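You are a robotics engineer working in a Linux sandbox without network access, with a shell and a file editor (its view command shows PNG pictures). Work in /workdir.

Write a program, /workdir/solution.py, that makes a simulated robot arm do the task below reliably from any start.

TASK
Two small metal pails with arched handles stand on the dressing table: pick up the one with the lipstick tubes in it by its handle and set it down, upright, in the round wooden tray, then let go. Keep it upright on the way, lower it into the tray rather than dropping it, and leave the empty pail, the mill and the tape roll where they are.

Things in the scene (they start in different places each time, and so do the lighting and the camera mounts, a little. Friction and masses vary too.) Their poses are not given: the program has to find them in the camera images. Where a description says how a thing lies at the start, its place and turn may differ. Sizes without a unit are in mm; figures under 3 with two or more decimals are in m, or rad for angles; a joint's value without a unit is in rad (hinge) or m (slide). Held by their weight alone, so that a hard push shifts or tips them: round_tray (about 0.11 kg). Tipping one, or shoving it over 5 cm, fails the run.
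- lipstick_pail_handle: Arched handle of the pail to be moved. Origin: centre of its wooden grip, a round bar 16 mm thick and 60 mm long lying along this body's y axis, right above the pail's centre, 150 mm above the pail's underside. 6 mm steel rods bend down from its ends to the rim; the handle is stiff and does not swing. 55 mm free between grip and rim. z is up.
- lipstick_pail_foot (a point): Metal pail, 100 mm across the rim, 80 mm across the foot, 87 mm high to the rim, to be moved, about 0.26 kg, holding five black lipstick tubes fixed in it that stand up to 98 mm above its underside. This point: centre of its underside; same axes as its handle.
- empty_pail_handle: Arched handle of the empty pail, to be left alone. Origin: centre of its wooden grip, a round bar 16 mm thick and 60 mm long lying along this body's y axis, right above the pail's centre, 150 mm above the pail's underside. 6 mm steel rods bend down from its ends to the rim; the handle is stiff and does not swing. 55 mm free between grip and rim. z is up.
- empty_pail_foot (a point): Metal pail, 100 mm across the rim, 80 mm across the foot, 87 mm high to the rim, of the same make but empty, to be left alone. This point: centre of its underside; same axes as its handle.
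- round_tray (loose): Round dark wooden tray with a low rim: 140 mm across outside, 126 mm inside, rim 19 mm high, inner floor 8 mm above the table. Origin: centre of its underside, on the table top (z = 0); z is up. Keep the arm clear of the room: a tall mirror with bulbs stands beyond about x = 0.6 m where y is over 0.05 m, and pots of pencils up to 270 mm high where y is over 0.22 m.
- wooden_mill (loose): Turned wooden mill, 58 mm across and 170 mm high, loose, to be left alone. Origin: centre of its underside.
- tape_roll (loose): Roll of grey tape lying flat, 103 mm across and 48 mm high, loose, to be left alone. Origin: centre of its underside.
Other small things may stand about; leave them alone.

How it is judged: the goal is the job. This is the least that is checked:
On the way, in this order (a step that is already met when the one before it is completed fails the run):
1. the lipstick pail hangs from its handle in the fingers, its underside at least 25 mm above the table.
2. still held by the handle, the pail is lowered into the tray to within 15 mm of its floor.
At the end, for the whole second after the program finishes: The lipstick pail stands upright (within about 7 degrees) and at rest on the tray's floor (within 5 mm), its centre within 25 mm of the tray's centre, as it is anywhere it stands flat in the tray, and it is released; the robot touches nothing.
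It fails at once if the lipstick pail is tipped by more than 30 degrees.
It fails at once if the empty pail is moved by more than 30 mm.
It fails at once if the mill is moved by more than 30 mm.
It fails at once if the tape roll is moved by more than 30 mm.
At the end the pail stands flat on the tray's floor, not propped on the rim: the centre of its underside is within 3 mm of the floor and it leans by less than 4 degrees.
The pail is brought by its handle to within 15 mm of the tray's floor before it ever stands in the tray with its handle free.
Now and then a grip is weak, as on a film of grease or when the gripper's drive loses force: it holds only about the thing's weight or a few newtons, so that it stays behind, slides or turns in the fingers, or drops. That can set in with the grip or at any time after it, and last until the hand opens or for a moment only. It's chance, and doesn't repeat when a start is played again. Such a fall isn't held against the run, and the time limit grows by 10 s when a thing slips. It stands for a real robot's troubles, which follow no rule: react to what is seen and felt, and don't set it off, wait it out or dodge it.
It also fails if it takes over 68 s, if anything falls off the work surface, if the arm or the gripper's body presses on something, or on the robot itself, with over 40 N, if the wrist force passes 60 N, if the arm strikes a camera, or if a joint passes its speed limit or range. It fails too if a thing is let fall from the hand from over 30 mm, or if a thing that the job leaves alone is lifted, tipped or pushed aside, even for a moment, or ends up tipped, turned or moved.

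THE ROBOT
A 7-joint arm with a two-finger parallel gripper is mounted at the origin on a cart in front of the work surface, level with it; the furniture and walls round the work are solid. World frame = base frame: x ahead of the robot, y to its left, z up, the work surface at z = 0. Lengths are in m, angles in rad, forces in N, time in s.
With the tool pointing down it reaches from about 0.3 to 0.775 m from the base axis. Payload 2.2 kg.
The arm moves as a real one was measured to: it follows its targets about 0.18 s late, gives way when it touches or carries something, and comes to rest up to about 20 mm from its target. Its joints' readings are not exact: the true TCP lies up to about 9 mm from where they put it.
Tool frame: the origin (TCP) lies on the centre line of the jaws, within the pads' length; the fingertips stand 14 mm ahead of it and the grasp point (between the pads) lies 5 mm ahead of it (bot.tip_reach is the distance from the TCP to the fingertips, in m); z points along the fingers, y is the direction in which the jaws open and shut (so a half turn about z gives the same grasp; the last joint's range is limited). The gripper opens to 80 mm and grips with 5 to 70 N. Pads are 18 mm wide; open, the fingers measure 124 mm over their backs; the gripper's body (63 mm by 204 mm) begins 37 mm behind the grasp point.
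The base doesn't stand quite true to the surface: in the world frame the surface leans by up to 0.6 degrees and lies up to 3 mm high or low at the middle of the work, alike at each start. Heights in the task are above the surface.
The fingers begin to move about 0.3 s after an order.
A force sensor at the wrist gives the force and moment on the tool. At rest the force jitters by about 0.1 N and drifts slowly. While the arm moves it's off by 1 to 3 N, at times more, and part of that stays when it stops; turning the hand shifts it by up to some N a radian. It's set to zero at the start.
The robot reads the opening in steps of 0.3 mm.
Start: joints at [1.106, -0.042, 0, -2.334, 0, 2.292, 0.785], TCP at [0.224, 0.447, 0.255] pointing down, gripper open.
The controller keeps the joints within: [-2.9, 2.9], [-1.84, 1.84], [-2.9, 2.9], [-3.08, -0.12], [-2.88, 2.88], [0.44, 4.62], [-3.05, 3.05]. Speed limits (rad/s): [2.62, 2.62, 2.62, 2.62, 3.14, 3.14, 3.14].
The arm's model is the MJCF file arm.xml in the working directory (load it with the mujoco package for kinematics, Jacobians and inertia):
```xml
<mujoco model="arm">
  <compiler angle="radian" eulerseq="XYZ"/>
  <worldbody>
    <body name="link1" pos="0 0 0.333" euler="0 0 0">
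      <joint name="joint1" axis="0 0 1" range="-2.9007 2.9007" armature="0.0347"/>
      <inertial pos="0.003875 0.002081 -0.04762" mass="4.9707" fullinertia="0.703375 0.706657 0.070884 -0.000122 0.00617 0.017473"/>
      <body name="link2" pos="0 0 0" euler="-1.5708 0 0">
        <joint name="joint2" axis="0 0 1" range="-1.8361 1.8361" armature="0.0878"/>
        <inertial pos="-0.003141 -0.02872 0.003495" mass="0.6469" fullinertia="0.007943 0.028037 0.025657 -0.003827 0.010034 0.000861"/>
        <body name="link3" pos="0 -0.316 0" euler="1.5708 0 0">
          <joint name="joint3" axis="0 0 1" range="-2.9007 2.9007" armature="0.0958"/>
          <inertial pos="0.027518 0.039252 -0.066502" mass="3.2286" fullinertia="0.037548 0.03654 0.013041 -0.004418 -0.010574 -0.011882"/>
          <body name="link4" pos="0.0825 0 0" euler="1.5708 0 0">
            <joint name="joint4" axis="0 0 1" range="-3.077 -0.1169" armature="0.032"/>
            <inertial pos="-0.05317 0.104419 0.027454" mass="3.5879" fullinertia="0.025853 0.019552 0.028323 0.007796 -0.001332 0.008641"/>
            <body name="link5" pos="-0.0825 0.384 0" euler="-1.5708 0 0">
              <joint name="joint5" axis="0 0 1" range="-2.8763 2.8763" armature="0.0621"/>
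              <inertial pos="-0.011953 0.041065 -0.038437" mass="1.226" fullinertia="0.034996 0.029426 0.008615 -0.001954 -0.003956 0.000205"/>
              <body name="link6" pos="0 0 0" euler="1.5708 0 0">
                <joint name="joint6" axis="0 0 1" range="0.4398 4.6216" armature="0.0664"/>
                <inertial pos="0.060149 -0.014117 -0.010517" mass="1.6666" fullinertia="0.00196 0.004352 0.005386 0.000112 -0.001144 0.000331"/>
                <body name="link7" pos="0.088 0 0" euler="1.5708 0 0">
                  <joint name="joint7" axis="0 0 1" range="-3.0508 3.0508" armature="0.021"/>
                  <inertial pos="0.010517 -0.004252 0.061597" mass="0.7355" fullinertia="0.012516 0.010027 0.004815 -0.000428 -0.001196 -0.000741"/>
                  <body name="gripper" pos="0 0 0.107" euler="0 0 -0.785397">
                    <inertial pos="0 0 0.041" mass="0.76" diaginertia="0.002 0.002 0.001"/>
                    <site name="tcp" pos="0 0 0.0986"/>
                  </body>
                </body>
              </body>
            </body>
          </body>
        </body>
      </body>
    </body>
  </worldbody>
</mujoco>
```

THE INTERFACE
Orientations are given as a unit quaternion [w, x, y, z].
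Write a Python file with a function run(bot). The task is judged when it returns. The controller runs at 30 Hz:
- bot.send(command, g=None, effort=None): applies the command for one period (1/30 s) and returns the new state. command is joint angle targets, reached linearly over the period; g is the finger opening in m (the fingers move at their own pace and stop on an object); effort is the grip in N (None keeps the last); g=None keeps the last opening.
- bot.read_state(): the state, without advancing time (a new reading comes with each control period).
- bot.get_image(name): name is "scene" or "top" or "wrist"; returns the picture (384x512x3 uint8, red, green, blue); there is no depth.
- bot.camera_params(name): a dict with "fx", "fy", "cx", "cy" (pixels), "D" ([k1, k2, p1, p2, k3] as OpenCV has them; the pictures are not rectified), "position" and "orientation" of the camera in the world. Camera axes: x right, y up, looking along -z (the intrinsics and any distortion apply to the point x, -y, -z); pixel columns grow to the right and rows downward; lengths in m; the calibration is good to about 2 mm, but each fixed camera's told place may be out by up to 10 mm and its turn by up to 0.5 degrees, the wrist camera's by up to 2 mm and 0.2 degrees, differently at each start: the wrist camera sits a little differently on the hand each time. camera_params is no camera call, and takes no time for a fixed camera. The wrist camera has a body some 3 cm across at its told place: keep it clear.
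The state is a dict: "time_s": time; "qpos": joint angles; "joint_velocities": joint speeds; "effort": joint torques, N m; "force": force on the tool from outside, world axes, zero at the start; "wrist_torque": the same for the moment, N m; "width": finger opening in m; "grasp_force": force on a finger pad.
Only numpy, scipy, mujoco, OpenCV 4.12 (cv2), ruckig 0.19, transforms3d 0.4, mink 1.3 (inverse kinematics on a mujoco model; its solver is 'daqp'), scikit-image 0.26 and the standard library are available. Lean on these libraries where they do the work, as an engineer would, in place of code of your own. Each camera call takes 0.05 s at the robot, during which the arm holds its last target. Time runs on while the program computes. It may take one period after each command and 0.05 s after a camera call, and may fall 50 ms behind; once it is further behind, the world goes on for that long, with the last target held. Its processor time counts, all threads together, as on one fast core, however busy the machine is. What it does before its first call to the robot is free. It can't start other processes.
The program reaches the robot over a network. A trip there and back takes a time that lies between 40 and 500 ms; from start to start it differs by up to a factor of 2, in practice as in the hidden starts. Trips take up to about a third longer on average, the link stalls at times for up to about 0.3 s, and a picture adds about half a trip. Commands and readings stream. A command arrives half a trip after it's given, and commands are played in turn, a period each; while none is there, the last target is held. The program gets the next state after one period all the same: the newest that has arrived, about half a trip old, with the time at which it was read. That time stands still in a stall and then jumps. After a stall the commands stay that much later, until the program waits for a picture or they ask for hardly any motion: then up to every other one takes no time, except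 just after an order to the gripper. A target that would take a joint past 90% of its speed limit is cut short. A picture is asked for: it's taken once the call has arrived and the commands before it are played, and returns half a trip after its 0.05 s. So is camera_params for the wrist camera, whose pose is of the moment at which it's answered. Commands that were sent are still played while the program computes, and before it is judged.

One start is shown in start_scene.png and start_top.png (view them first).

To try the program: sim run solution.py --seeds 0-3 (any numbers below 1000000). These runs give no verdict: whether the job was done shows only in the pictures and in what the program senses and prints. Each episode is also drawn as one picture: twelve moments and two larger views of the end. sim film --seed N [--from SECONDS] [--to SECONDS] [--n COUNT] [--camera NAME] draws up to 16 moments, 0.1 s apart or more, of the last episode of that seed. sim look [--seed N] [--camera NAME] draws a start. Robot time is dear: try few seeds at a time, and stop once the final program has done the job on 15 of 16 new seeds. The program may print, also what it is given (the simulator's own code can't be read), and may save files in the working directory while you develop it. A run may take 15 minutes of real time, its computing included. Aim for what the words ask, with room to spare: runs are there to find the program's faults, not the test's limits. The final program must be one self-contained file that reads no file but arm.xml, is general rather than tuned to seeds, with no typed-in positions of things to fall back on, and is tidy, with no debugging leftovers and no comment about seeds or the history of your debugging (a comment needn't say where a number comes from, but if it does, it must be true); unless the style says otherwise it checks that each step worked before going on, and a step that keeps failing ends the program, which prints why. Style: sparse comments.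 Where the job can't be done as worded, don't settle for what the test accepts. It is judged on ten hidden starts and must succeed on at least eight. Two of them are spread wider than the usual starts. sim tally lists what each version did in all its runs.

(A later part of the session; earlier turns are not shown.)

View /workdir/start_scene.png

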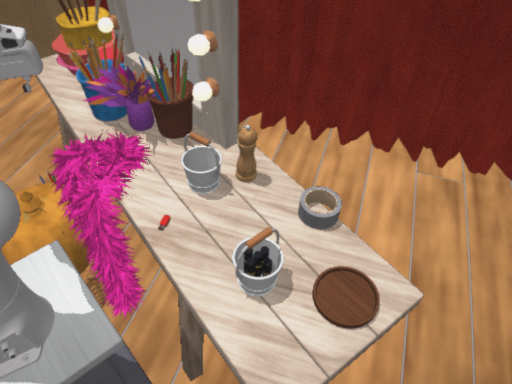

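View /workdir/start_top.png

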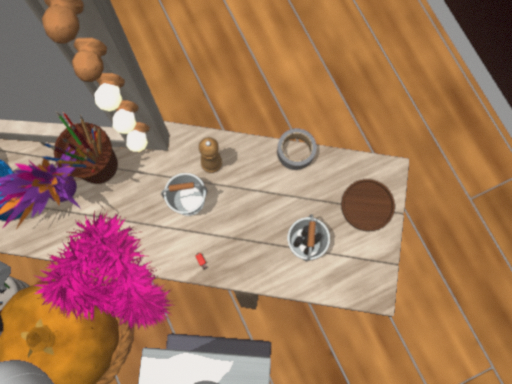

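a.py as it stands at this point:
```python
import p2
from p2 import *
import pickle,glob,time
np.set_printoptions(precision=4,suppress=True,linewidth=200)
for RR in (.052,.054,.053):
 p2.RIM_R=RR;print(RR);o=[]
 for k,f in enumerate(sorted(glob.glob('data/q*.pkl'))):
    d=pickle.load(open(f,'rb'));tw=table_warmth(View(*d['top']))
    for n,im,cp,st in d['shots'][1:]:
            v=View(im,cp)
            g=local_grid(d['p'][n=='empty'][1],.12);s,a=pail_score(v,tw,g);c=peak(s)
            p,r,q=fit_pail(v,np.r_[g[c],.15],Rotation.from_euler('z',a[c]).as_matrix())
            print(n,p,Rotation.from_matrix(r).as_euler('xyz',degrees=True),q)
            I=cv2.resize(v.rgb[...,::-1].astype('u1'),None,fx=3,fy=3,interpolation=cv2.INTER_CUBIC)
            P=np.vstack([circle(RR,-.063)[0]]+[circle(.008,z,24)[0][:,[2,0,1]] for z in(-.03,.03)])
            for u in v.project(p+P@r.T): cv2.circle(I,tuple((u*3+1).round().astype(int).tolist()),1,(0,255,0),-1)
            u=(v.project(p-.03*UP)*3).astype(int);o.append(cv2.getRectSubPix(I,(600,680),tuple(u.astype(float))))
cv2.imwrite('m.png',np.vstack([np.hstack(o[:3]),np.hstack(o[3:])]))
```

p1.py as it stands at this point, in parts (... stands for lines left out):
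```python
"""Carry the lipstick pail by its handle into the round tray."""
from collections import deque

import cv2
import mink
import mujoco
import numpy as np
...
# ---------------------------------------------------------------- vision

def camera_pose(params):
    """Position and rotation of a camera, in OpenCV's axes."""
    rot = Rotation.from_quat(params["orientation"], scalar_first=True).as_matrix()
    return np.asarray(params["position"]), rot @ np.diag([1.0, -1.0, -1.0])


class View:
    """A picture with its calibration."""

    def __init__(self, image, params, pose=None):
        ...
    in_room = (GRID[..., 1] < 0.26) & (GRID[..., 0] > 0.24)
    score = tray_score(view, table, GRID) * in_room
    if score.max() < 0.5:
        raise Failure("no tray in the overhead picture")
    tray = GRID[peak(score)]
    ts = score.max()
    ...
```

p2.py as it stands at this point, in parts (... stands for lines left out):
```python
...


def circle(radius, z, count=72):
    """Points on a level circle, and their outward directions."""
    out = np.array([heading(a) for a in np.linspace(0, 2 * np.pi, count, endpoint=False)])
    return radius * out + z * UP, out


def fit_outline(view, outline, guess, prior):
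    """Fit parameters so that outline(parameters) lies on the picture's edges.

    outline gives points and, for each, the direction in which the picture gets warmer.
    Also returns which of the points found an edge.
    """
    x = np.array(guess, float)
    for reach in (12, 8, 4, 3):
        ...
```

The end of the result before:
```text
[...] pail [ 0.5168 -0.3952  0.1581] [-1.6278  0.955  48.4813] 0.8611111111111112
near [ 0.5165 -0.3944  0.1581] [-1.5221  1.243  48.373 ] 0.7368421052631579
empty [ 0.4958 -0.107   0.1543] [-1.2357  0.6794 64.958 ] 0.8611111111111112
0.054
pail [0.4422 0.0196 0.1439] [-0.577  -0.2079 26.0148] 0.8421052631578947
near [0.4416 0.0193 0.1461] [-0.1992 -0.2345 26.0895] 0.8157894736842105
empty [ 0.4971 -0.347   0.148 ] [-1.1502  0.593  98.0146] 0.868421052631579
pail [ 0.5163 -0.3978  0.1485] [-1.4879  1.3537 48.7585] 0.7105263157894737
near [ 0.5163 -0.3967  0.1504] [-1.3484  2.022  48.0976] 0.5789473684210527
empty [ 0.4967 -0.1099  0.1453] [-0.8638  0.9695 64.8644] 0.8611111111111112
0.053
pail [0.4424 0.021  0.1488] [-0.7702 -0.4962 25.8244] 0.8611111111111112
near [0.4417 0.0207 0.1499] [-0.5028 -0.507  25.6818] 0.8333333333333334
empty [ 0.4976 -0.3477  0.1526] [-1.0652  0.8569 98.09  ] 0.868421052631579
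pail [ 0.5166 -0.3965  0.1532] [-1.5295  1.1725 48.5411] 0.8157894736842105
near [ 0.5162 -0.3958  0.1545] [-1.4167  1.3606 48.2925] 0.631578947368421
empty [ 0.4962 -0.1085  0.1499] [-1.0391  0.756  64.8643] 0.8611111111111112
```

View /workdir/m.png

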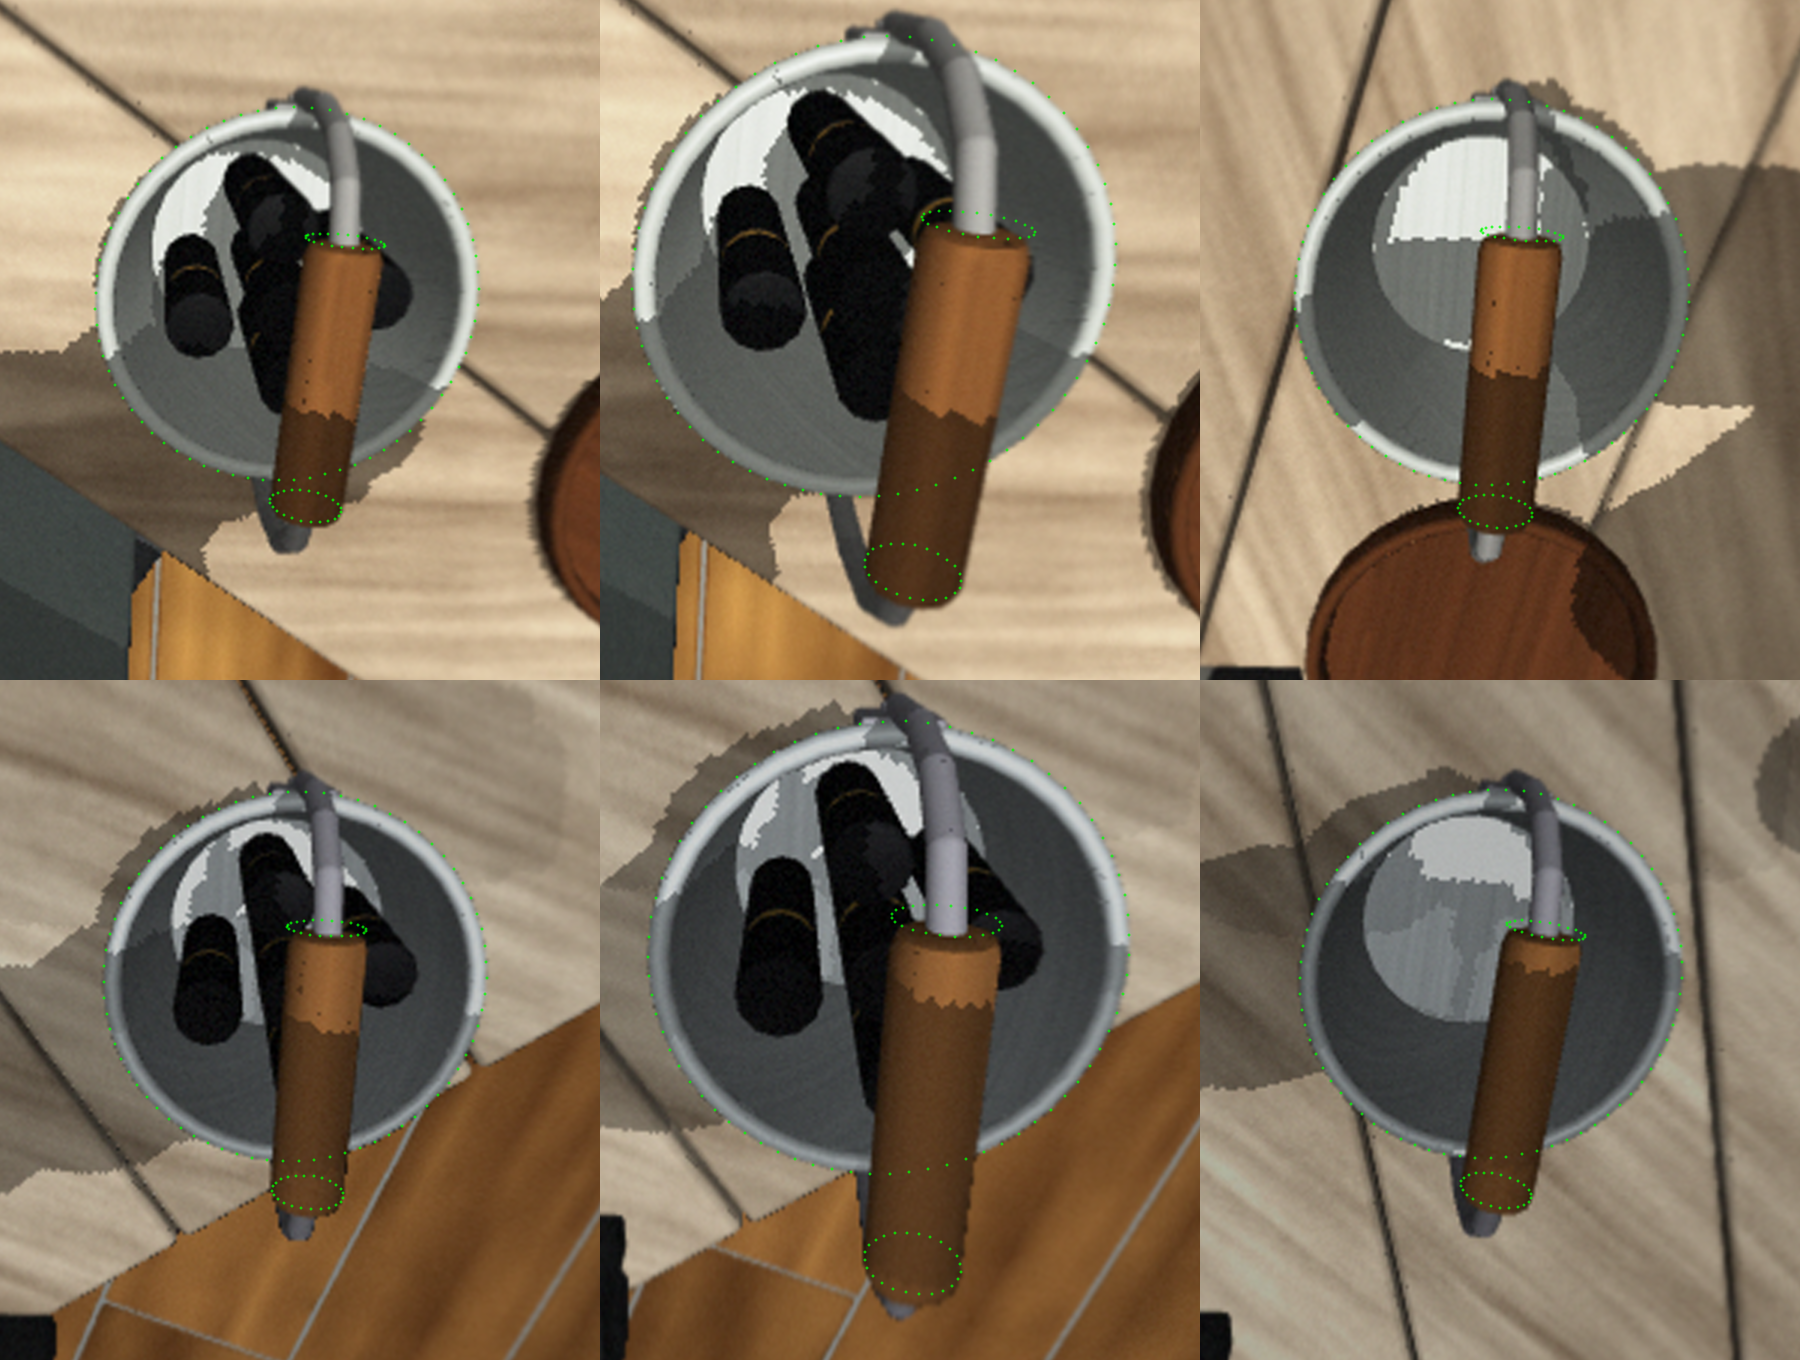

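```bash
cd /workdir; cat > solution.py <<'E'
"""Carry the lipstick pail by its handle into the round tray.

The overhead camera gives rough places and a map of obstacles. The wrist camera then
measures tray and pail in the arm's own frame, so errors in the joint readings mostly cancel.
"""
from dataclasses import dataclass

import cv2
import mink
import mujoco
import numpy as np
from ruckig import InputParameter, Ruckig, Trajectory
from scipy import ndimage
from scipy.optimize import least_squares
from scipy.spatial.transform import Rotation, Slerp
from skimage.graph import route_through_array

cv2.setNumThreads(1)

DT = 1 / 30
UP = np.array([0.0, 0.0, 1.0])

GRIP_Z, GRIP_R, GRIP_HALF = 0.150, 0.008, 0.030
RIM_Z, RIM_R = 0.087, 0.052  # radius over the rolled edge
TRAY_R, TRAY_RIM_Z, TRAY_FLOOR_Z = 0.070, 0.019, 0.008

LOOK_Z = 0.275
GRASP_AHEAD = 0.003  # from the TCP to the grip's centre, along the fingers
CARRY_LOW, CARRY_HIGH = 0.042, 0.205  # height of the pail's underside
CLEARANCE = 0.085  # from the carried pail's axis to other things
OPENING, EFFORT = 0.06, 40.0
ATTEMPTS = 4

CELL = 0.002
GRID_X = np.arange(0.20, 0.80, CELL)
GRID_Y = np.arange(-0.56, 0.34, CELL)
GRID = np.stack(np.meshgrid(GRID_X, GRID_Y, indexing="ij"), -1)


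class Failure(Exception):
    """The job can't go on."""


class Retry(Exception):
    """The pail has to be found and gripped afresh."""


def heading(angle):
    return np.array([np.cos(angle), np.sin(angle), 0.0])


def wrap(angle, period=2 * np.pi):
    return (angle + period / 2) % period - period / 2


def yaw_of(rot):
    return np.arctan2(rot[1, 0], rot[0, 0])


def level(yaw):
    return Rotation.from_euler("z", yaw).as_matrix()


def pointing_down(yaw):
    return level(yaw) @ np.diag([1.0, -1.0, -1.0])


@dataclass
class Pail:
    grip: np.ndarray
    rot: np.ndarray  # x along the grip, z up

    @property
    def foot(self):
        return self.grip - GRIP_Z * self.rot[:, 2]

    @property
    def lean(self):
        return np.degrees(np.arccos(min(self.rot[2, 2], 1.0)))


# ---------------------------------------------------------------- vision

def camera_pose(params):
    """Position and rotation of a camera, in OpenCV's axes."""
    rot = Rotation.from_quat(params["orientation"], scalar_first=True).as_matrix()
    return np.asarray(params["position"]), rot @ np.diag([1.0, -1.0, -1.0])


class View:
    """A picture with its calibration."""

    def __init__(self, image, params):
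        self.pos, self.rot = camera_pose(params)
        self.k = np.array([[params["fx"], 0, params["cx"]], [0, params["fy"], params["cy"]], [0, 0, 1]])
        rgb = cv2.undistort(image, self.k, np.asarray(params["D"], float)).astype(np.float32)
        rgb = cv2.GaussianBlur(rgb, (0, 0), 0.7) + 4
        self.light = rgb.mean(2)
        # Red over blue tells wood from table from metal, in sun or shade.
        self.warmth = np.log(rgb[..., 0] / rgb[..., 2])

    def project(self, points):
        p = (points - self.pos) @ self.rot @ self.k.T
        return p[..., :2] / np.maximum(p[..., 2:], 1e-3)

    def plan(self, channel, z, grid):
        """The channel as it lies on the level plane at height z."""
        return sample(channel, self.project(np.dstack([grid, np.full(grid.shape[:2], z)])))

    def slide(self, point, z):
        """The point at height z on the same line of sight."""
        return self.pos + (point - self.pos) * (z - self.pos[2]) / (point[2] - self.pos[2])


def sample(channel, uv):
    return cv2.remap(channel, uv.astype(np.float32), None, cv2.INTER_LINEAR, borderValue=np.nan)


def patch(xy, half):
    n = round(half / CELL)
    return np.asarray(xy)[:2] + np.mgrid[-n:n + 1, -n:n + 1].transpose(1, 2, 0) * CELL


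def distance(grid, xy):
    return np.linalg.norm(grid - np.asarray(xy)[:2], axis=-1)


def ramp(values, low, high):
    return np.nan_to_num(np.clip((values - low) / (high - low), 0, 1))


def peak(score):
    return np.unravel_index(np.argmax(score), score.shape)


def contrast(values, inside, outside):
    return cv2.filter2D(values, -1, (inside / inside.sum() - outside / outside.sum()).astype(np.float32))


def disc_score(values, radius):
    r = distance(patch([0, 0], radius + 0.02), [0, 0])
    return contrast(values, r < radius - 0.002, (r > radius + 0.005) & (r < radius + 0.016))


def tray_score(view, table, grid):
    return disc_score(ramp(view.plan(view.warmth, TRAY_RIM_Z, grid) - table, 0.08, 0.25), TRAY_R)


def mouth_score(view, table, grid):
    return disc_score(ramp(view.plan(view.warmth, RIM_Z, grid) - table, -0.06, -0.15), RIM_R)


def grip_score(view, table, grid):
    """For each cell: how like the wooden grip it is, and at what angle."""
    wood = ramp(view.plan(view.warmth, GRIP_Z, grid) - table, 0.0, 0.3)
    kernel = patch([0, 0], 0.044)
    angles = np.arange(0, np.pi, np.pi / 18)
    scores = []
    for angle in angles:
        along, across = np.abs(kernel @ level(angle)[:2, :2]).transpose(2, 0, 1)
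        bar = (along <= GRIP_HALF) & (across <= GRIP_R)
        beside = (along <= GRIP_HALF + 0.008) & (across <= GRIP_R + 0.01) & ~bar
        scores.append(contrast(wood, bar, beside))
    return np.max(scores, 0), angles[np.argmax(scores, 0)]


def darkest(view, pail):
    """Brightness of the darkest part of a pail's mouth against its brightest; low with lipsticks."""
    centre = pail.foot + RIM_Z * pail.rot[:, 2]
    grid = patch(centre, RIM_R)
    light, r = view.plan(view.light, centre[2], grid), distance(grid, centre)
    return np.nanpercentile(light[r < 0.038], 8) / np.nanpercentile(light[r < RIM_R], 95)


def circle(radius, z):
    """Points on a level circle, and their outward directions."""
    out = np.array([heading(a) for a in np.linspace(0, 2 * np.pi, 72, endpoint=False)])
    return radius * out + z * UP, out


def fit_outline(view, outline, guess, prior):
    """Fit parameters so that outline(parameters) lies on the picture's edges.

    outline gives points and, for each, the direction in which the picture gets warmer.
    Also returns which of the points found an edge.
    """
    x = np.array(guess, float)
    for reach in (12, 8, 4, 3):
        points, warmer = outline(x)
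        uv = view.project(points)
        normal = view.project(points + 1e-4 * warmer) - uv
        normal /= np.linalg.norm(normal, axis=1, keepdims=True)
        steps = np.arange(-reach, reach + 0.1, 0.25)
        profile = sample(view.warmth, uv[:, None] + steps[:, None] * normal[:, None])
        slope = np.nan_to_num(ndimage.gaussian_filter1d(profile, 3, axis=1, order=1, mode="nearest")) * 4
        seen = slope.max(1) > 0.03
        found = uv + steps[slope.argmax(1), None] * normal

        def misfit(p):
            return ((view.project(outline(p)[0]) - found) * normal).sum(1)

        x = least_squares(lambda p: np.r_[misfit(p)[seen], prior(p)], x,
                          loss="cauchy", f_scale=reach / 4, x_scale="jac", max_nfev=12).x
    return x, seen & (np.abs(misfit(x)) < 1.5)


def find_tray(view, table, near):
    """Centre of the tray's underside in a wrist picture, or None."""
    grid = patch(near, 0.15)
    score = tray_score(view, table, grid) * (distance(grid, near) < 0.06)
    rim, out = circle(TRAY_R, TRAY_RIM_Z)
    centre, hit = fit_outline(view, lambda p: (p + rim, -out), np.r_[grid[peak(score)], 0],
                              lambda p: p[2:] / 0.01)
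    print("DBG tray", centre.round(4), hit.mean().round(2))
    return centre if hit.mean() > 0.45 and abs(centre[2]) < 0.025 else None


def find_pail(view, table, near):
    """Pose of the lipstick pail in a wrist picture, or None. It need not stand upright."""
    grid = patch(near, 0.15)
    mouth = np.r_[grid[peak(mouth_score(view, table, grid) * (distance(grid, near) < 0.075))], RIM_Z]
    score, angle = grip_score(view, table, grid)
    cell = peak(score * (distance(grid, mouth) < 0.035))
    grip = np.r_[grid[cell], GRIP_Z]
    rot = Rotation.align_vectors([grip - mouth], [UP])[0].as_matrix() @ level(angle[cell])

    rim, out = circle(RIM_R, RIM_Z - GRIP_Z)
    axis = heading(0)
    side = np.cross(axis, rot.T @ (view.pos - grip))
    side /= np.linalg.norm(side)
    spine = np.outer(np.linspace(-0.85, 0.85, 14), GRIP_HALF * axis)
    cap = 0.9 * GRIP_R * np.array([[0, np.sin(a), np.cos(a)] for a in np.linspace(-0.6, 0.6, 5)])
    points = np.vstack([rim, spine + GRIP_R * side, spine - GRIP_R * side,
                        cap + GRIP_HALF * axis, cap - GRIP_HALF * axis])
    warmer = np.vstack([out, np.repeat([-side, side, -axis, axis], [14, 14, 5, 5], axis=0)])

    def posed(p):
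        return Pail(p[:3], Rotation.from_rotvec(p[3:]).as_matrix() @ rot)

    def outline(p):
        pail = posed(p)
        return pail.grip + points @ pail.rot.T, warmer @ pail.rot.T

    x, hit = fit_outline(view, outline, np.r_[grip, 0, 0, 0], lambda p: p[3:] / 0.5)
    pail = posed(x)
    seen = min(hit[:len(rim)].mean(), hit[len(rim):].mean())
    print("DBG pail", pail.grip.round(4), Rotation.from_matrix(pail.rot).as_euler("xyz", degrees=True).round(1), round(seen, 2), darkest(view, pail))
    plausible = seen > 0.45 and -0.025 < pail.foot[2] < 0.05
    return pail if plausible and darkest(view, pail) < 0.2 else None


# ---------------------------------------------------------------- planning

class Layout:
    """What the overhead picture shows: tray, lipstick pail and the free table top."""

    def __init__(self, view):
        warmth = view.plan(view.warmth, 0.0, GRID)
        x, y = GRID.transpose(2, 0, 1)
        self.table = float(np.nanmedian(warmth[(x > 0.33) & (x < 0.66) & (y > -0.42) & (y < 0.2)]))
        in_reach = (x > 0.24) & (y < 0.26)

        score = tray_score(view, self.table, GRID) * in_reach
        if score.max() < 0.5:
            raise Failure("no tray in the overhead picture")
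        self.tray = np.r_[GRID[peak(score)], 0]

        score, angle = grip_score(view, self.table, GRID)
        score = np.clip(score, 0, 1) * mouth_score(view, self.table, GRID) * in_reach
        pails = []
        while len(pails) < 2 and score.max() > 0.25:
            cell = peak(score)
            pails.append(Pail(np.r_[GRID[cell], GRIP_Z], level(angle[cell])))
            score[distance(GRID, GRID[cell]) < 0.09] = 0
        if not pails:
            raise Failure("no pail in the overhead picture")
        self.pail, *others = sorted(pails, key=lambda p: darkest(view, p))
        print("DBG top", [round(float(darkest(view, p)), 2) for p in (self.pail, *others)])

        bare = ndimage.binary_opening(np.abs(warmth - self.table) < 0.13, iterations=3)
        labels, _ = ndimage.label(bare)
        largest = labels == 1 + np.argmax(np.bincount(labels.ravel())[1:])
        hull = cv2.convexHull(cv2.findNonZero(largest.astype(np.uint8)))
        top = cv2.fillConvexPoly(np.zeros(bare.shape, np.uint8), hull, 1) > 0
        things = ndimage.binary_erosion(top, iterations=4) & ~bare
        things &= distance(GRID, view.slide(self.tray + TRAY_RIM_Z * UP, 0)) > TRAY_R + 0.008
        for z, radius in ((0, 0.05), (RIM_Z, 0.068), (0.135, 0.066)):
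            things &= distance(GRID, view.slide(self.pail.foot + z * UP, 0)) > radius
        things = ndimage.binary_opening(things)
        for other in others:
            things |= distance(GRID, other.grip) < RIM_R + 0.005
        self.clearance = ndimage.distance_transform_edt(~things) * CELL
        self.inset = ndimage.distance_transform_edt(top & (room_intrusion(GRID) <= 0)) * CELL
        self.shift = np.zeros(2)  # from this map to the arm's frame

    def cells(self, xy):
        index = np.round((xy - self.shift - GRID[0, 0]) / CELL).astype(int)
        return tuple(np.clip(index, 0, np.array(GRID.shape[:2]) - 1).T)

    def low_route(self, start, goal):
        """A way round the other things for a pail carried just above the table, or None."""
        cost = 1 + 200 * ramp(self.clearance, 0.115, 0.0) ** 2 + 60 * ramp(self.inset, 0.07, 0.0) ** 2
        ends = [tuple(i // 2 for i in self.cells(p)) for p in (start, goal)]
        cells = 2 * np.array(route_through_array(cost[::2, ::2], *ends)[0])
        if len(cells) < 8:
            return np.array([start, goal])
        route = np.vstack([start, GRID[tuple(cells[1:-1].T)] + self.shift, goal])
        padded = np.pad(route, ((24, 24), (0, 0)), "reflect", reflect_type="odd")
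        route = ndimage.gaussian_filter1d(padded, 6, axis=0)[24:-24]

        # The ends may be tighter than CLEARANCE, if the route draws away from there.
        clear, inset = self.clearance[self.cells(route)], self.inset[self.cells(route)]
        at_ends = [clear[i] - 0.004 + 0.15 * distance(route, route[i]) for i in (0, -1)]
        roomy = np.all(clear >= np.minimum(CLEARANCE, np.minimum(*at_ends)))
        return route if roomy and inset.min() >= min(0.035, inset[0], inset[-1]) - CELL else None


def room_intrusion(xy):
    """How far points lie within the zones of the mirror and the pencil pots; negative outside."""
    x, y = xy[..., 0], xy[..., 1]
    return np.maximum(np.minimum(x - 0.6, y - 0.05), y - 0.22)


HAND_OUTLINE = np.array([[x, y] for x in (-0.032, 0.032) for y in np.linspace(-0.102, 0.102, 7)]
                        + [[0.09, 0.005], [0.09, 0.04]])  # body, then wrist camera


def look_position(xy, yaw):
    """Where the TCP goes for the wrist camera to be nearly over xy."""
    return np.r_[xy[:2], LOOK_Z] - level(yaw) @ [0.045, 0.02, 0]


def best_yaw(candidates, xy, preferred):
    """The hand's yaw at xy that suits the last joint and keeps clear of the room."""
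    bearing = np.arctan2(xy[1], xy[0])

    def cost(yaw):
        outline = HAND_OUTLINE @ level(yaw)[:2, :2].T
        intrusion = max(room_intrusion(outline + p[:2]).max() for p in (xy, look_position(xy, yaw)))
        return 60 * max(intrusion + 0.02, 0) + abs(yaw - preferred)

    return min((yaw for yaw in candidates if -2.0 < yaw - bearing < 3.5), key=cost)


def free_yaw(xy, preferred):
    return best_yaw(preferred + np.arange(-12, 13) * np.pi / 12, xy, preferred)


def grasp_yaw(pail, preferred):
    return best_yaw(yaw_of(pail.rot) + np.pi * np.arange(-2, 3), pail.grip, preferred)


# ---------------------------------------------------------------- arm

class Arm:
    """Cartesian moves, with the joints' friction and sag made up for."""

    DEADBAND = np.array([0.013, 0.018, 0.012, 0.018, 0.010, 0.014, 0.020])
    LAG = 0.55  # from a command until the readings show most of it

    def __init__(self, bot):
        self.model = mujoco.MjModel.from_xml_path("arm.xml")
        self.data = mujoco.MjData(self.model)
        self.task = mink.FrameTask("tcp", "site", position_cost=1.0, orientation_cost=0.5)
        self.posture = mink.PostureTask(self.model, cost=[0, 0, 0.05, 0, 0, 0, 0])
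        self.posture.set_target(np.zeros(7))
        self.bot = bot
        self.state = bot.read_state()
        self.config = mink.Configuration(self.model, np.array(self.state["qpos"]))
        self.pos, self.rot = self.measured()
        self.yaw = yaw_of(self.rot)
        self.trim, self.direction = np.zeros(7), np.zeros(7)
        self.watch = None

    def measured(self):
        self.data.qpos[:] = self.state["qpos"]
        mujoco.mj_kinematics(self.model, self.data)
        return self.data.site_xpos[0].copy(), self.data.site_xmat[0].reshape(3, 3).copy()

    def tick(self, **gripper):
        self.state = self.bot.send(self.config.q + self.trim + self.DEADBAND * self.direction, **gripper)
        if self.watch:
            self.watch(self.state)

    def aim(self, pos, rot):
        self.pos, self.rot = pos, rot
        self.yaw += wrap(yaw_of(rot) - self.yaw)
        self.task.set_target(mink.SE3.from_rotation_and_translation(mink.SO3.from_matrix(rot), pos))
        before = self.config.q
        for _ in range(2):
            velocity = mink.solve_ik(self.config, [self.task, self.posture], DT, "daqp", 1e-6)
            self.config.integrate_inplace(velocity, DT)
        self.direction = np.clip(self.direction + (self.config.q - before) / 0.004, -1, 1)
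        self.tick()

    def move(self, points, yaw=None, tilt=None, speed=0.3, accel=0.7):
        """Follow the polyline, turning to the yaw and tilting the hand from straight down."""
        points = np.vstack([self.pos, points])
        along = np.r_[0, np.cumsum(np.linalg.norm(np.diff(points, axis=0), axis=1) + 1e-9)]
        yaws = [self.yaw, self.yaw if yaw is None else yaw]
        tilts = Rotation.concatenate([Rotation.from_matrix(self.rot @ pointing_down(self.yaw).T),
                                      Rotation.identity() if tilt is None else tilt])
        length = max(along[-1], 0.2 * abs(yaws[1] - yaws[0]), 0.2 * (tilts[1] * tilts[0].inv()).magnitude(), 1e-4)
        limits = InputParameter(1)
        limits.target_position, limits.max_velocity = [length], [speed]
        limits.max_acceleration, limits.max_jerk = [accel], [6 * accel]
        profile = Trajectory(1)
        Ruckig(1).calculate(limits, profile)
        tilt_at = Slerp([0, 1], tilts)
        for t in np.arange(DT, profile.duration + DT, DT):
            s = np.clip(profile.at_time(min(t, profile.duration))[0][0] / length, 0, 1)
            self.aim(np.array([np.interp(s * along[-1], along, c) for c in points.T]),
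                     tilt_at(s).as_matrix() @ pointing_down(np.interp(s, [0, 1], yaws)))

    def hold(self, seconds):
        """Keep the target; returns the mean force on the tool meanwhile."""
        forces = []
        for _ in range(round(seconds / DT)):
            self.tick()
            forces.append(self.state["force"])
        return np.mean(forces, 0)

    def rest(self):
        self.hold(self.LAG)
        quiet = 0
        for _ in range(45):
            before = self.state["time_s"]
            self.tick()
            if self.state["time_s"] > before:
                quiet = quiet + 1 if np.abs(self.state["joint_velocities"]).max() < 0.015 else 0
            if quiet >= 3:
                return

    def settle(self, tolerance):
        """Trim the joint targets until the TCP rests near its target."""
        for tries_left in (3, 2, 1, 0):
            self.rest()
            pos, rot = self.measured()
            error = np.linalg.norm(pos - self.pos)
            turn = Rotation.from_matrix(rot @ self.rot.T).magnitude()
            print("DBG settle %.1f" % self.state["time_s"], ((pos - self.pos) * 1000).round(1), round(turn, 3))
            if (error < tolerance and turn < 0.025) or not tries_left:
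                break
            miss = self.config.q - self.state["qpos"]
            self.direction = np.where(np.abs(miss) > 0.002, np.sign(miss), self.direction)
            self.trim = np.clip(self.trim + 0.8 * miss, -0.07, 0.07)
        if error > 0.01:
            raise Retry(f"the arm stays {error * 1000:.0f} mm from its target")

    def fingers(self, opening):
        """Open or close, and wait until the fingers have stopped."""
        self.tick(g=opening, effort=EFFORT)
        self.hold(0.3 + self.LAG)
        for _ in range(12):
            before = self.state
            self.hold(0.15)
            if self.state["time_s"] > before["time_s"] and abs(self.state["width"] - before["width"]) < 0.0005:
                return

    def look(self):
        self.rest()
        return View(self.bot.get_image("wrist"), self.bot.camera_params("wrist"))


# ---------------------------------------------------------------- the job

def holding(state):
    return abs(state["width"] - 2 * GRIP_R) < 0.004


class Job:
    def __init__(self, bot):
        self.arm = Arm(bot)
        self.layout = Layout(View(bot.get_image("top"), bot.camera_params("top")))
        self.tray, self.pail = self.layout.tray, self.layout.pail

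    def leave_start(self):
        """Rise and swing round the base, well short of the pencil pots."""
        arm = self.arm
        arm.tick(g=OPENING, effort=EFFORT)
        goal = np.array([0.40, 0.12, 0.32])
        bend = np.array([arm.pos[0] + 0.03, arm.pos[1] - 0.15, 0.36])
        s = np.linspace(0, 1, 20)[1:, None]
        arm.move((1 - s) ** 2 * arm.pos + 2 * s * (1 - s) * bend + s ** 2 * goal, yaw=0.0, speed=0.4)

    def inspect(self, find, xy, yaw):
        """Look from above xy, and from a little to the sides if that shows nothing."""
        for aside in ([0, 0, 0], [-0.03, 0.02, 0.03], [0.0, -0.035, 0.03]):
            self.arm.move(look_position(xy, yaw) + aside, yaw)
            found = find(self.arm.look(), self.layout.table, xy)
            if found is not None:
                return found
        return None

    def measure_tray(self):
        yaw = free_yaw(self.tray, grasp_yaw(self.pail, 0.0))
        return self.inspect(find_tray, self.tray, yaw)

    def measure_pail(self):
        for _ in range(2):
            expected = self.pail.grip
            pail = self.inspect(find_pail, expected, grasp_yaw(self.pail, self.arm.yaw))
            if pail is None:
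                raise Failure("the lipstick pail isn't standing where it should be")
            self.pail = pail
            if distance(pail.grip[:2], expected) < 0.035:
                break
        if self.pail.lean > 30:
            raise Failure("the pail has tipped over")

    def grasp(self):
        arm, pail = self.arm, self.pail
        axis = pail.rot[:, 2] if pail.lean > 5 else UP
        tilt = Rotation.align_vectors([axis], [UP])[0]
        tcp = pail.grip + GRASP_AHEAD * axis
        arm.move(tcp + 0.075 * axis, grasp_yaw(pail, arm.yaw), tilt)
        arm.move(tcp + 0.035 * axis, tilt=tilt, speed=0.12)
        arm.settle(0.006)
        unloaded = arm.state["force"]

        def feel(state):
            if np.linalg.norm(state["force"] - unloaded) > 10:
                raise Retry("the hand met something on its way to the handle")

        arm.watch = feel
        arm.move(tcp, tilt=tilt, speed=0.06)
        arm.settle(0.0022)
        arm.watch = None
        arm.fingers(0.0)
        print("DBG grasp", arm.state["width"], arm.state["grasp_force"], arm.state["force"].round(1))
        if not holding(arm.state):
            raise Retry("the fingers missed the handle")
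        if arm.state["grasp_force"] < 0.4 * EFFORT:
            raise Retry("the grip is weak")

    def check_held(self, state):
        if not holding(state):
            self.pail = Pail(self.arm.measured()[0], level(self.arm.yaw))
            raise Retry("the pail slipped out of the fingers")

    def carry(self):
        arm = self.arm
        arm.watch = self.check_held
        route = self.layout.low_route(arm.pos[:2], self.tray[:2])
        height = CARRY_LOW
        if route is None:
            route, height = np.array([arm.pos[:2], self.tray[:2]]), CARRY_HIGH
        print("DBG height", height)
        z = self.standing_z + height
        arm.move(np.r_[arm.pos[:2], max(z, arm.pos[2] + 0.03)], speed=0.15, accel=0.4)
        arm.settle(0.007)
        print("DBG lifted", arm.state["width"], arm.state["grasp_force"], arm.state["force"].round(1))
        arm.move(np.c_[route, np.full(len(route), z)], free_yaw(self.tray, arm.yaw), speed=0.16, accel=0.35)
        if height > CARRY_LOW:
            arm.settle(0.007)
            arm.move(np.r_[self.tray[:2], self.standing_z + CARRY_LOW], speed=0.15, accel=0.4)
        arm.settle(0.005)

    def set_down(self):
        """Lower the pail until the tray takes its weight."""
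        arm = self.arm
        floor_z = self.standing_z + TRAY_FLOOR_Z
        hanging = arm.hold(0.2)[2]
        pressed = 0
        while pressed < 3 and arm.pos[2] > floor_z - 0.035:
            speed = 0.04 if arm.pos[2] > floor_z + 0.012 else 0.018
            arm.aim(arm.pos - speed * DT * UP, arm.rot)
            pressed = pressed + 1 if arm.state["force"][2] - hanging > 2.5 else 0
        borne = arm.hold(0.4)[2] - hanging
        above = arm.measured()[0][2] - floor_z
        print("DBG down", round(borne, 1), round(above, 4), round(arm.pos[2] - floor_z, 4), (arm.measured()[0] - self.tray)[:2].round(4))
        self.pail = Pail(arm.measured()[0], level(arm.yaw))
        if borne < 1.0:
            raise Failure("the pail found no support in the tray")

    def let_go(self):
        arm = self.arm
        arm.watch = None
        arm.fingers(OPENING)
        if arm.state["width"] < OPENING - 0.015:
            arm.fingers(OPENING)
            if arm.state["width"] < OPENING - 0.015:
                raise Failure("the fingers don't open")
        away = -arm.rot[:, 2]
        arm.move([arm.pos + 0.05 * away, np.r_[(arm.pos + 0.05 * away)[:2], max(LOOK_Z - 0.03, arm.pos[2] + 0.06)]],
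                 speed=0.15)

    def placed(self):
        off = distance(self.pail.foot[:2], self.tray)
        print(f"the pail stands {off * 1000:.0f} mm from the tray's centre and leans {self.pail.lean:.1f} degrees")
        return off < 0.022 and self.pail.lean < 5

    def run(self):
        self.leave_start()
        self.tray = self.measure_tray()
        if self.tray is None:
            raise Failure("the wrist camera can't find the tray")
        self.measure_pail()
        self.layout.shift = (self.tray - self.layout.tray + self.pail.grip - self.layout.pail.grip)[:2] / 2
        self.standing_z = self.pail.grip[2] + GRASP_AHEAD  # of the TCP, with the pail on the table

        for _ in range(ATTEMPTS):
            lowered = False
            try:
                self.grasp()
                self.carry()
                self.set_down()
                lowered = True
            except Retry as why:
                print(f"{self.arm.state['time_s']:.1f} s: {why}")
            self.let_go()
            self.measure_pail()
            if lowered and self.placed():
                return
            if distance(self.pail.foot[:2], self.tray) < TRAY_R + RIM_R:
                # A pail that came down on the tray may have shifted it.
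                tray = find_tray(self.arm.look(), self.layout.table, self.tray)
                self.tray = self.tray if tray is None else tray
        raise Failure(f"the pail isn't in the tray after {ATTEMPTS} attempts")


def run(bot):
    try:
        Job(bot).run()
    except Failure as why:
        print(f"stopped: {why}")
E
cat > a.py <<'E'
from solution import *
import pickle,glob,time
c=pickle.load(open(glob.glob('data/p*.pkl')[0],'rb'))['top'][1];o=[];n=0
for s in range(1,61):
    v=View(cv2.imread(f'tops/{s}.png')[...,::-1].copy(),c);L=Layout(v);t=time.time();r=L.low_route(L.pail.grip[:2],L.tray[:2]);n+=r is None
    y=grasp_yaw(L.pail,0)
    print(s,r is not None,'%.2f'%(time.time()-t),'yaw %.2f %.2f'%(y,free_yaw(L.tray,y)),'%.3f'%room_intrusion(HAND_OUTLINE@level(y)[:2,:2].T+L.pail.grip[:2]).max(),end=' ')
    I=cv2.cvtColor(np.nan_to_num(v.plan(v.light,0,GRID)).clip(0,255).astype('u1'),cv2.COLOR_GRAY2BGR);I[L.clearance==0,2]=255;I[L.inset==0,0]=200
    if r is not None:
        for i,j in zip(*L.cells(r)): cv2.circle(I,(int(j),int(i)),1,(0,255,0))
    for p in(L.pail.grip,L.tray): cv2.circle(I,tuple(int(i) for i in L.cells(p[:2])[::-1]),26,(0,255,255))
    o.append(cv2.resize(I[::-1,::-1],None,fx=.7,fy=.7))
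print(n)
cv2.imwrite('m.png',np.vstack([np.hstack(o[i:i+6]) for i in range(0,48,6)]))
E
python a.py
```

View /workdir/m.png

```text
DBG top [0.18, 0.4]
1 True 0.00 yaw -0.70 -1.48 -0.009 DBG top [0.17, 0.39]
2 False 0.00 yaw 0.52 0.52 -0.007 DBG top [0.14, 0.4]
3 True 0.00 yaw 1.57 1.57 -0.284 DBG top [0.14, 0.41]
4 True 0.00 yaw 1.05 1.05 -0.258 DBG top [0.15, 0.38]
5 True 0.00 yaw -1.40 -1.40 -0.189 DBG top [0.33, 0.46]
6 False 0.01 yaw 0.87 1.13 -0.329 DBG top [0.12, 0.39]
7 True 0.00 yaw -0.35 -0.35 -0.241 DBG top [0.22, 0.47]
8 False 0.00 yaw -1.40 -0.35 -0.289 DBG top [0.24, 0.37]
9 True 0.00 yaw 0.17 0.17 -0.009 DBG top [0.32, 0.46]
10 True 0.00 yaw -0.87 -0.87 -0.120 DBG top [0.18, 0.54]
11 True 0.00 yaw -0.35 -0.35 -0.076 DBG top [0.16, 0.44]
12 True 0.00 yaw 0.70 0.70 -0.060 DBG top [0.29, 0.47]
13 True 0.00 yaw -1.57 -1.57 0.014 DBG top [0.21, 0.39]
14 True 0.00 yaw -0.35 -0.35 -0.029 DBG top [0.36, 0.42]
15 True 0.00 yaw -0.52 -0.52 -0.021 DBG top [0.18, 0.39]
16 True 0.00 yaw -0.35 -0.35 -0.269 DBG top [0.37, 0.41]
17 True 0.00 yaw 0.52 0.52 -0.094 DBG top [0.18, 0.43]
18 False 0.00 yaw 0.00 0.00 -0.018 DBG top [0.16, 0.48]
19 True 0.00 yaw 0.87 0.87 -0.223 DBG top [0.18, 0.58]
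20 True 0.00 yaw 1.57 1.57 -0.113 DBG top [0.26, 0.4]
21 True 0.00 yaw -1.40 -1.40 -0.227 DBG top [0.29, 0.43]
22 True 0.00 yaw -1.22 -1.22 -0.209 DBG top [0.22, 0.56]
23 True 0.00 yaw -0.17 -0.17 -0.090 DBG top [0.16, 0.38]
24 False 0.00 yaw 0.35 0.61 -0.043 DBG top [0.33, 0.55]
25 True 0.00 yaw -0.87 -0.87 -0.111 DBG top [0.28, 0.46]
26 False 0.00 yaw -0.35 -0.35 0.019 DBG top [0.19, 0.42]
27 False 0.01 yaw -1.05 -0.00 -0.213 DBG top [0.28, 0.38]
28 True 0.00 yaw -0.17 -0.17 -0.081 DBG top [0.2, 0.44]
29 True 0.00 yaw -0.35 -0.35 -0.078 DBG top [0.27, 0.43]
30 False 0.00 yaw -0.52 -0.52 0.044 DBG top [0.13, 0.31]
31 True 0.00 yaw -0.17 -0.17 0.028 DBG top [0.25, 0.41]
32 True 0.00 yaw -1.05 -0.52 -0.153 DBG top [0.13, 0.44]
33 False 0.01 yaw -0.70 -0.70 0.030 DBG top [0.38, 0.49]
34 True 0.00 yaw -0.70 -0.70 -0.255 DBG top [0.32, 0.48]
35 False 0.01 yaw -1.22 -0.17 -0.323 DBG top [0.31, 0.42]
36 True 0.00 yaw 0.70 0.70 -0.142 DBG top [0.18, 0.39]
37 True 0.00 yaw 0.52 0.52 -0.188 DBG top [0.32, 0.4]
38 True 0.00 yaw -1.40 -1.40 -0.098 DBG top [0.14, 0.51]
39 True 0.00 yaw 0.00 0.00 0.024 DBG top [0.32, 0.45]
40 False 0.01 yaw -0.52 -0.52 -0.216 DBG top [0.22, 0.48]
41 False 0.00 yaw 0.87 0.87 0.026 DBG top [0.37, 0.45]
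42 True 0.00 yaw -1.40 -1.40 -0.101 DBG top [0.23, 0.41]
43 True 0.00 yaw 0.17 0.17 -0.223 DBG top [0.22, 0.45]
44 True 0.00 yaw -0.17 -0.17 -0.097 DBG top [0.16, 0.54]
45 True 0.00 yaw -1.05 -1.05 -0.004 DBG top [0.22, 0.45]
46 True 0.00 yaw -1.40 -1.40 -0.165 DBG top [0.17, 0.44]
47 True 0.00 yaw 1.05 0.52 -0.092 DBG top [0.16, 0.37]
48 True 0.00 yaw 1.22 1.22 -0.240 DBG top [0.28, 0.44]
49 False 0.01 yaw 0.87 0.87 -0.001 DBG top [0.2, 0.4]
50 True 0.00 yaw 0.52 0.52 -0.134 DBG top [0.24, 0.38]
51 True 0.00 yaw 0.35 0.35 -0.033 DBG top [0.19, 0.56]
52 True 0.00 yaw 0.52 0.52 -0.048 DBG top [0.12, 0.41]
53 True 0.00 yaw -0.87 -0.87 0.063 DBG top [0.38, 0.49]
54 True 0.00 yaw -1.40 -1.40 -0.119 DBG top [0.15, 0.31]
55 True 0.00 yaw 1.92 1.92 -0.001 DBG top [0.15, 0.45]
56 False 0.01 yaw 1.40 1.13 -0.220 DBG top [0.17, 0.42]
57 True 0.00 yaw 1.22 1.22 -0.029 DBG top [0.39, 0.48]
58 False 0.00 yaw 0.35 0.35 -0.081 DBG top [0.31, 0.42]
59 True 0.00 yaw 0.00 0.00 -0.092 DBG top [0.3, 0.5]
60 False 0.00 yaw 1.57 1.57 0.014 16
```

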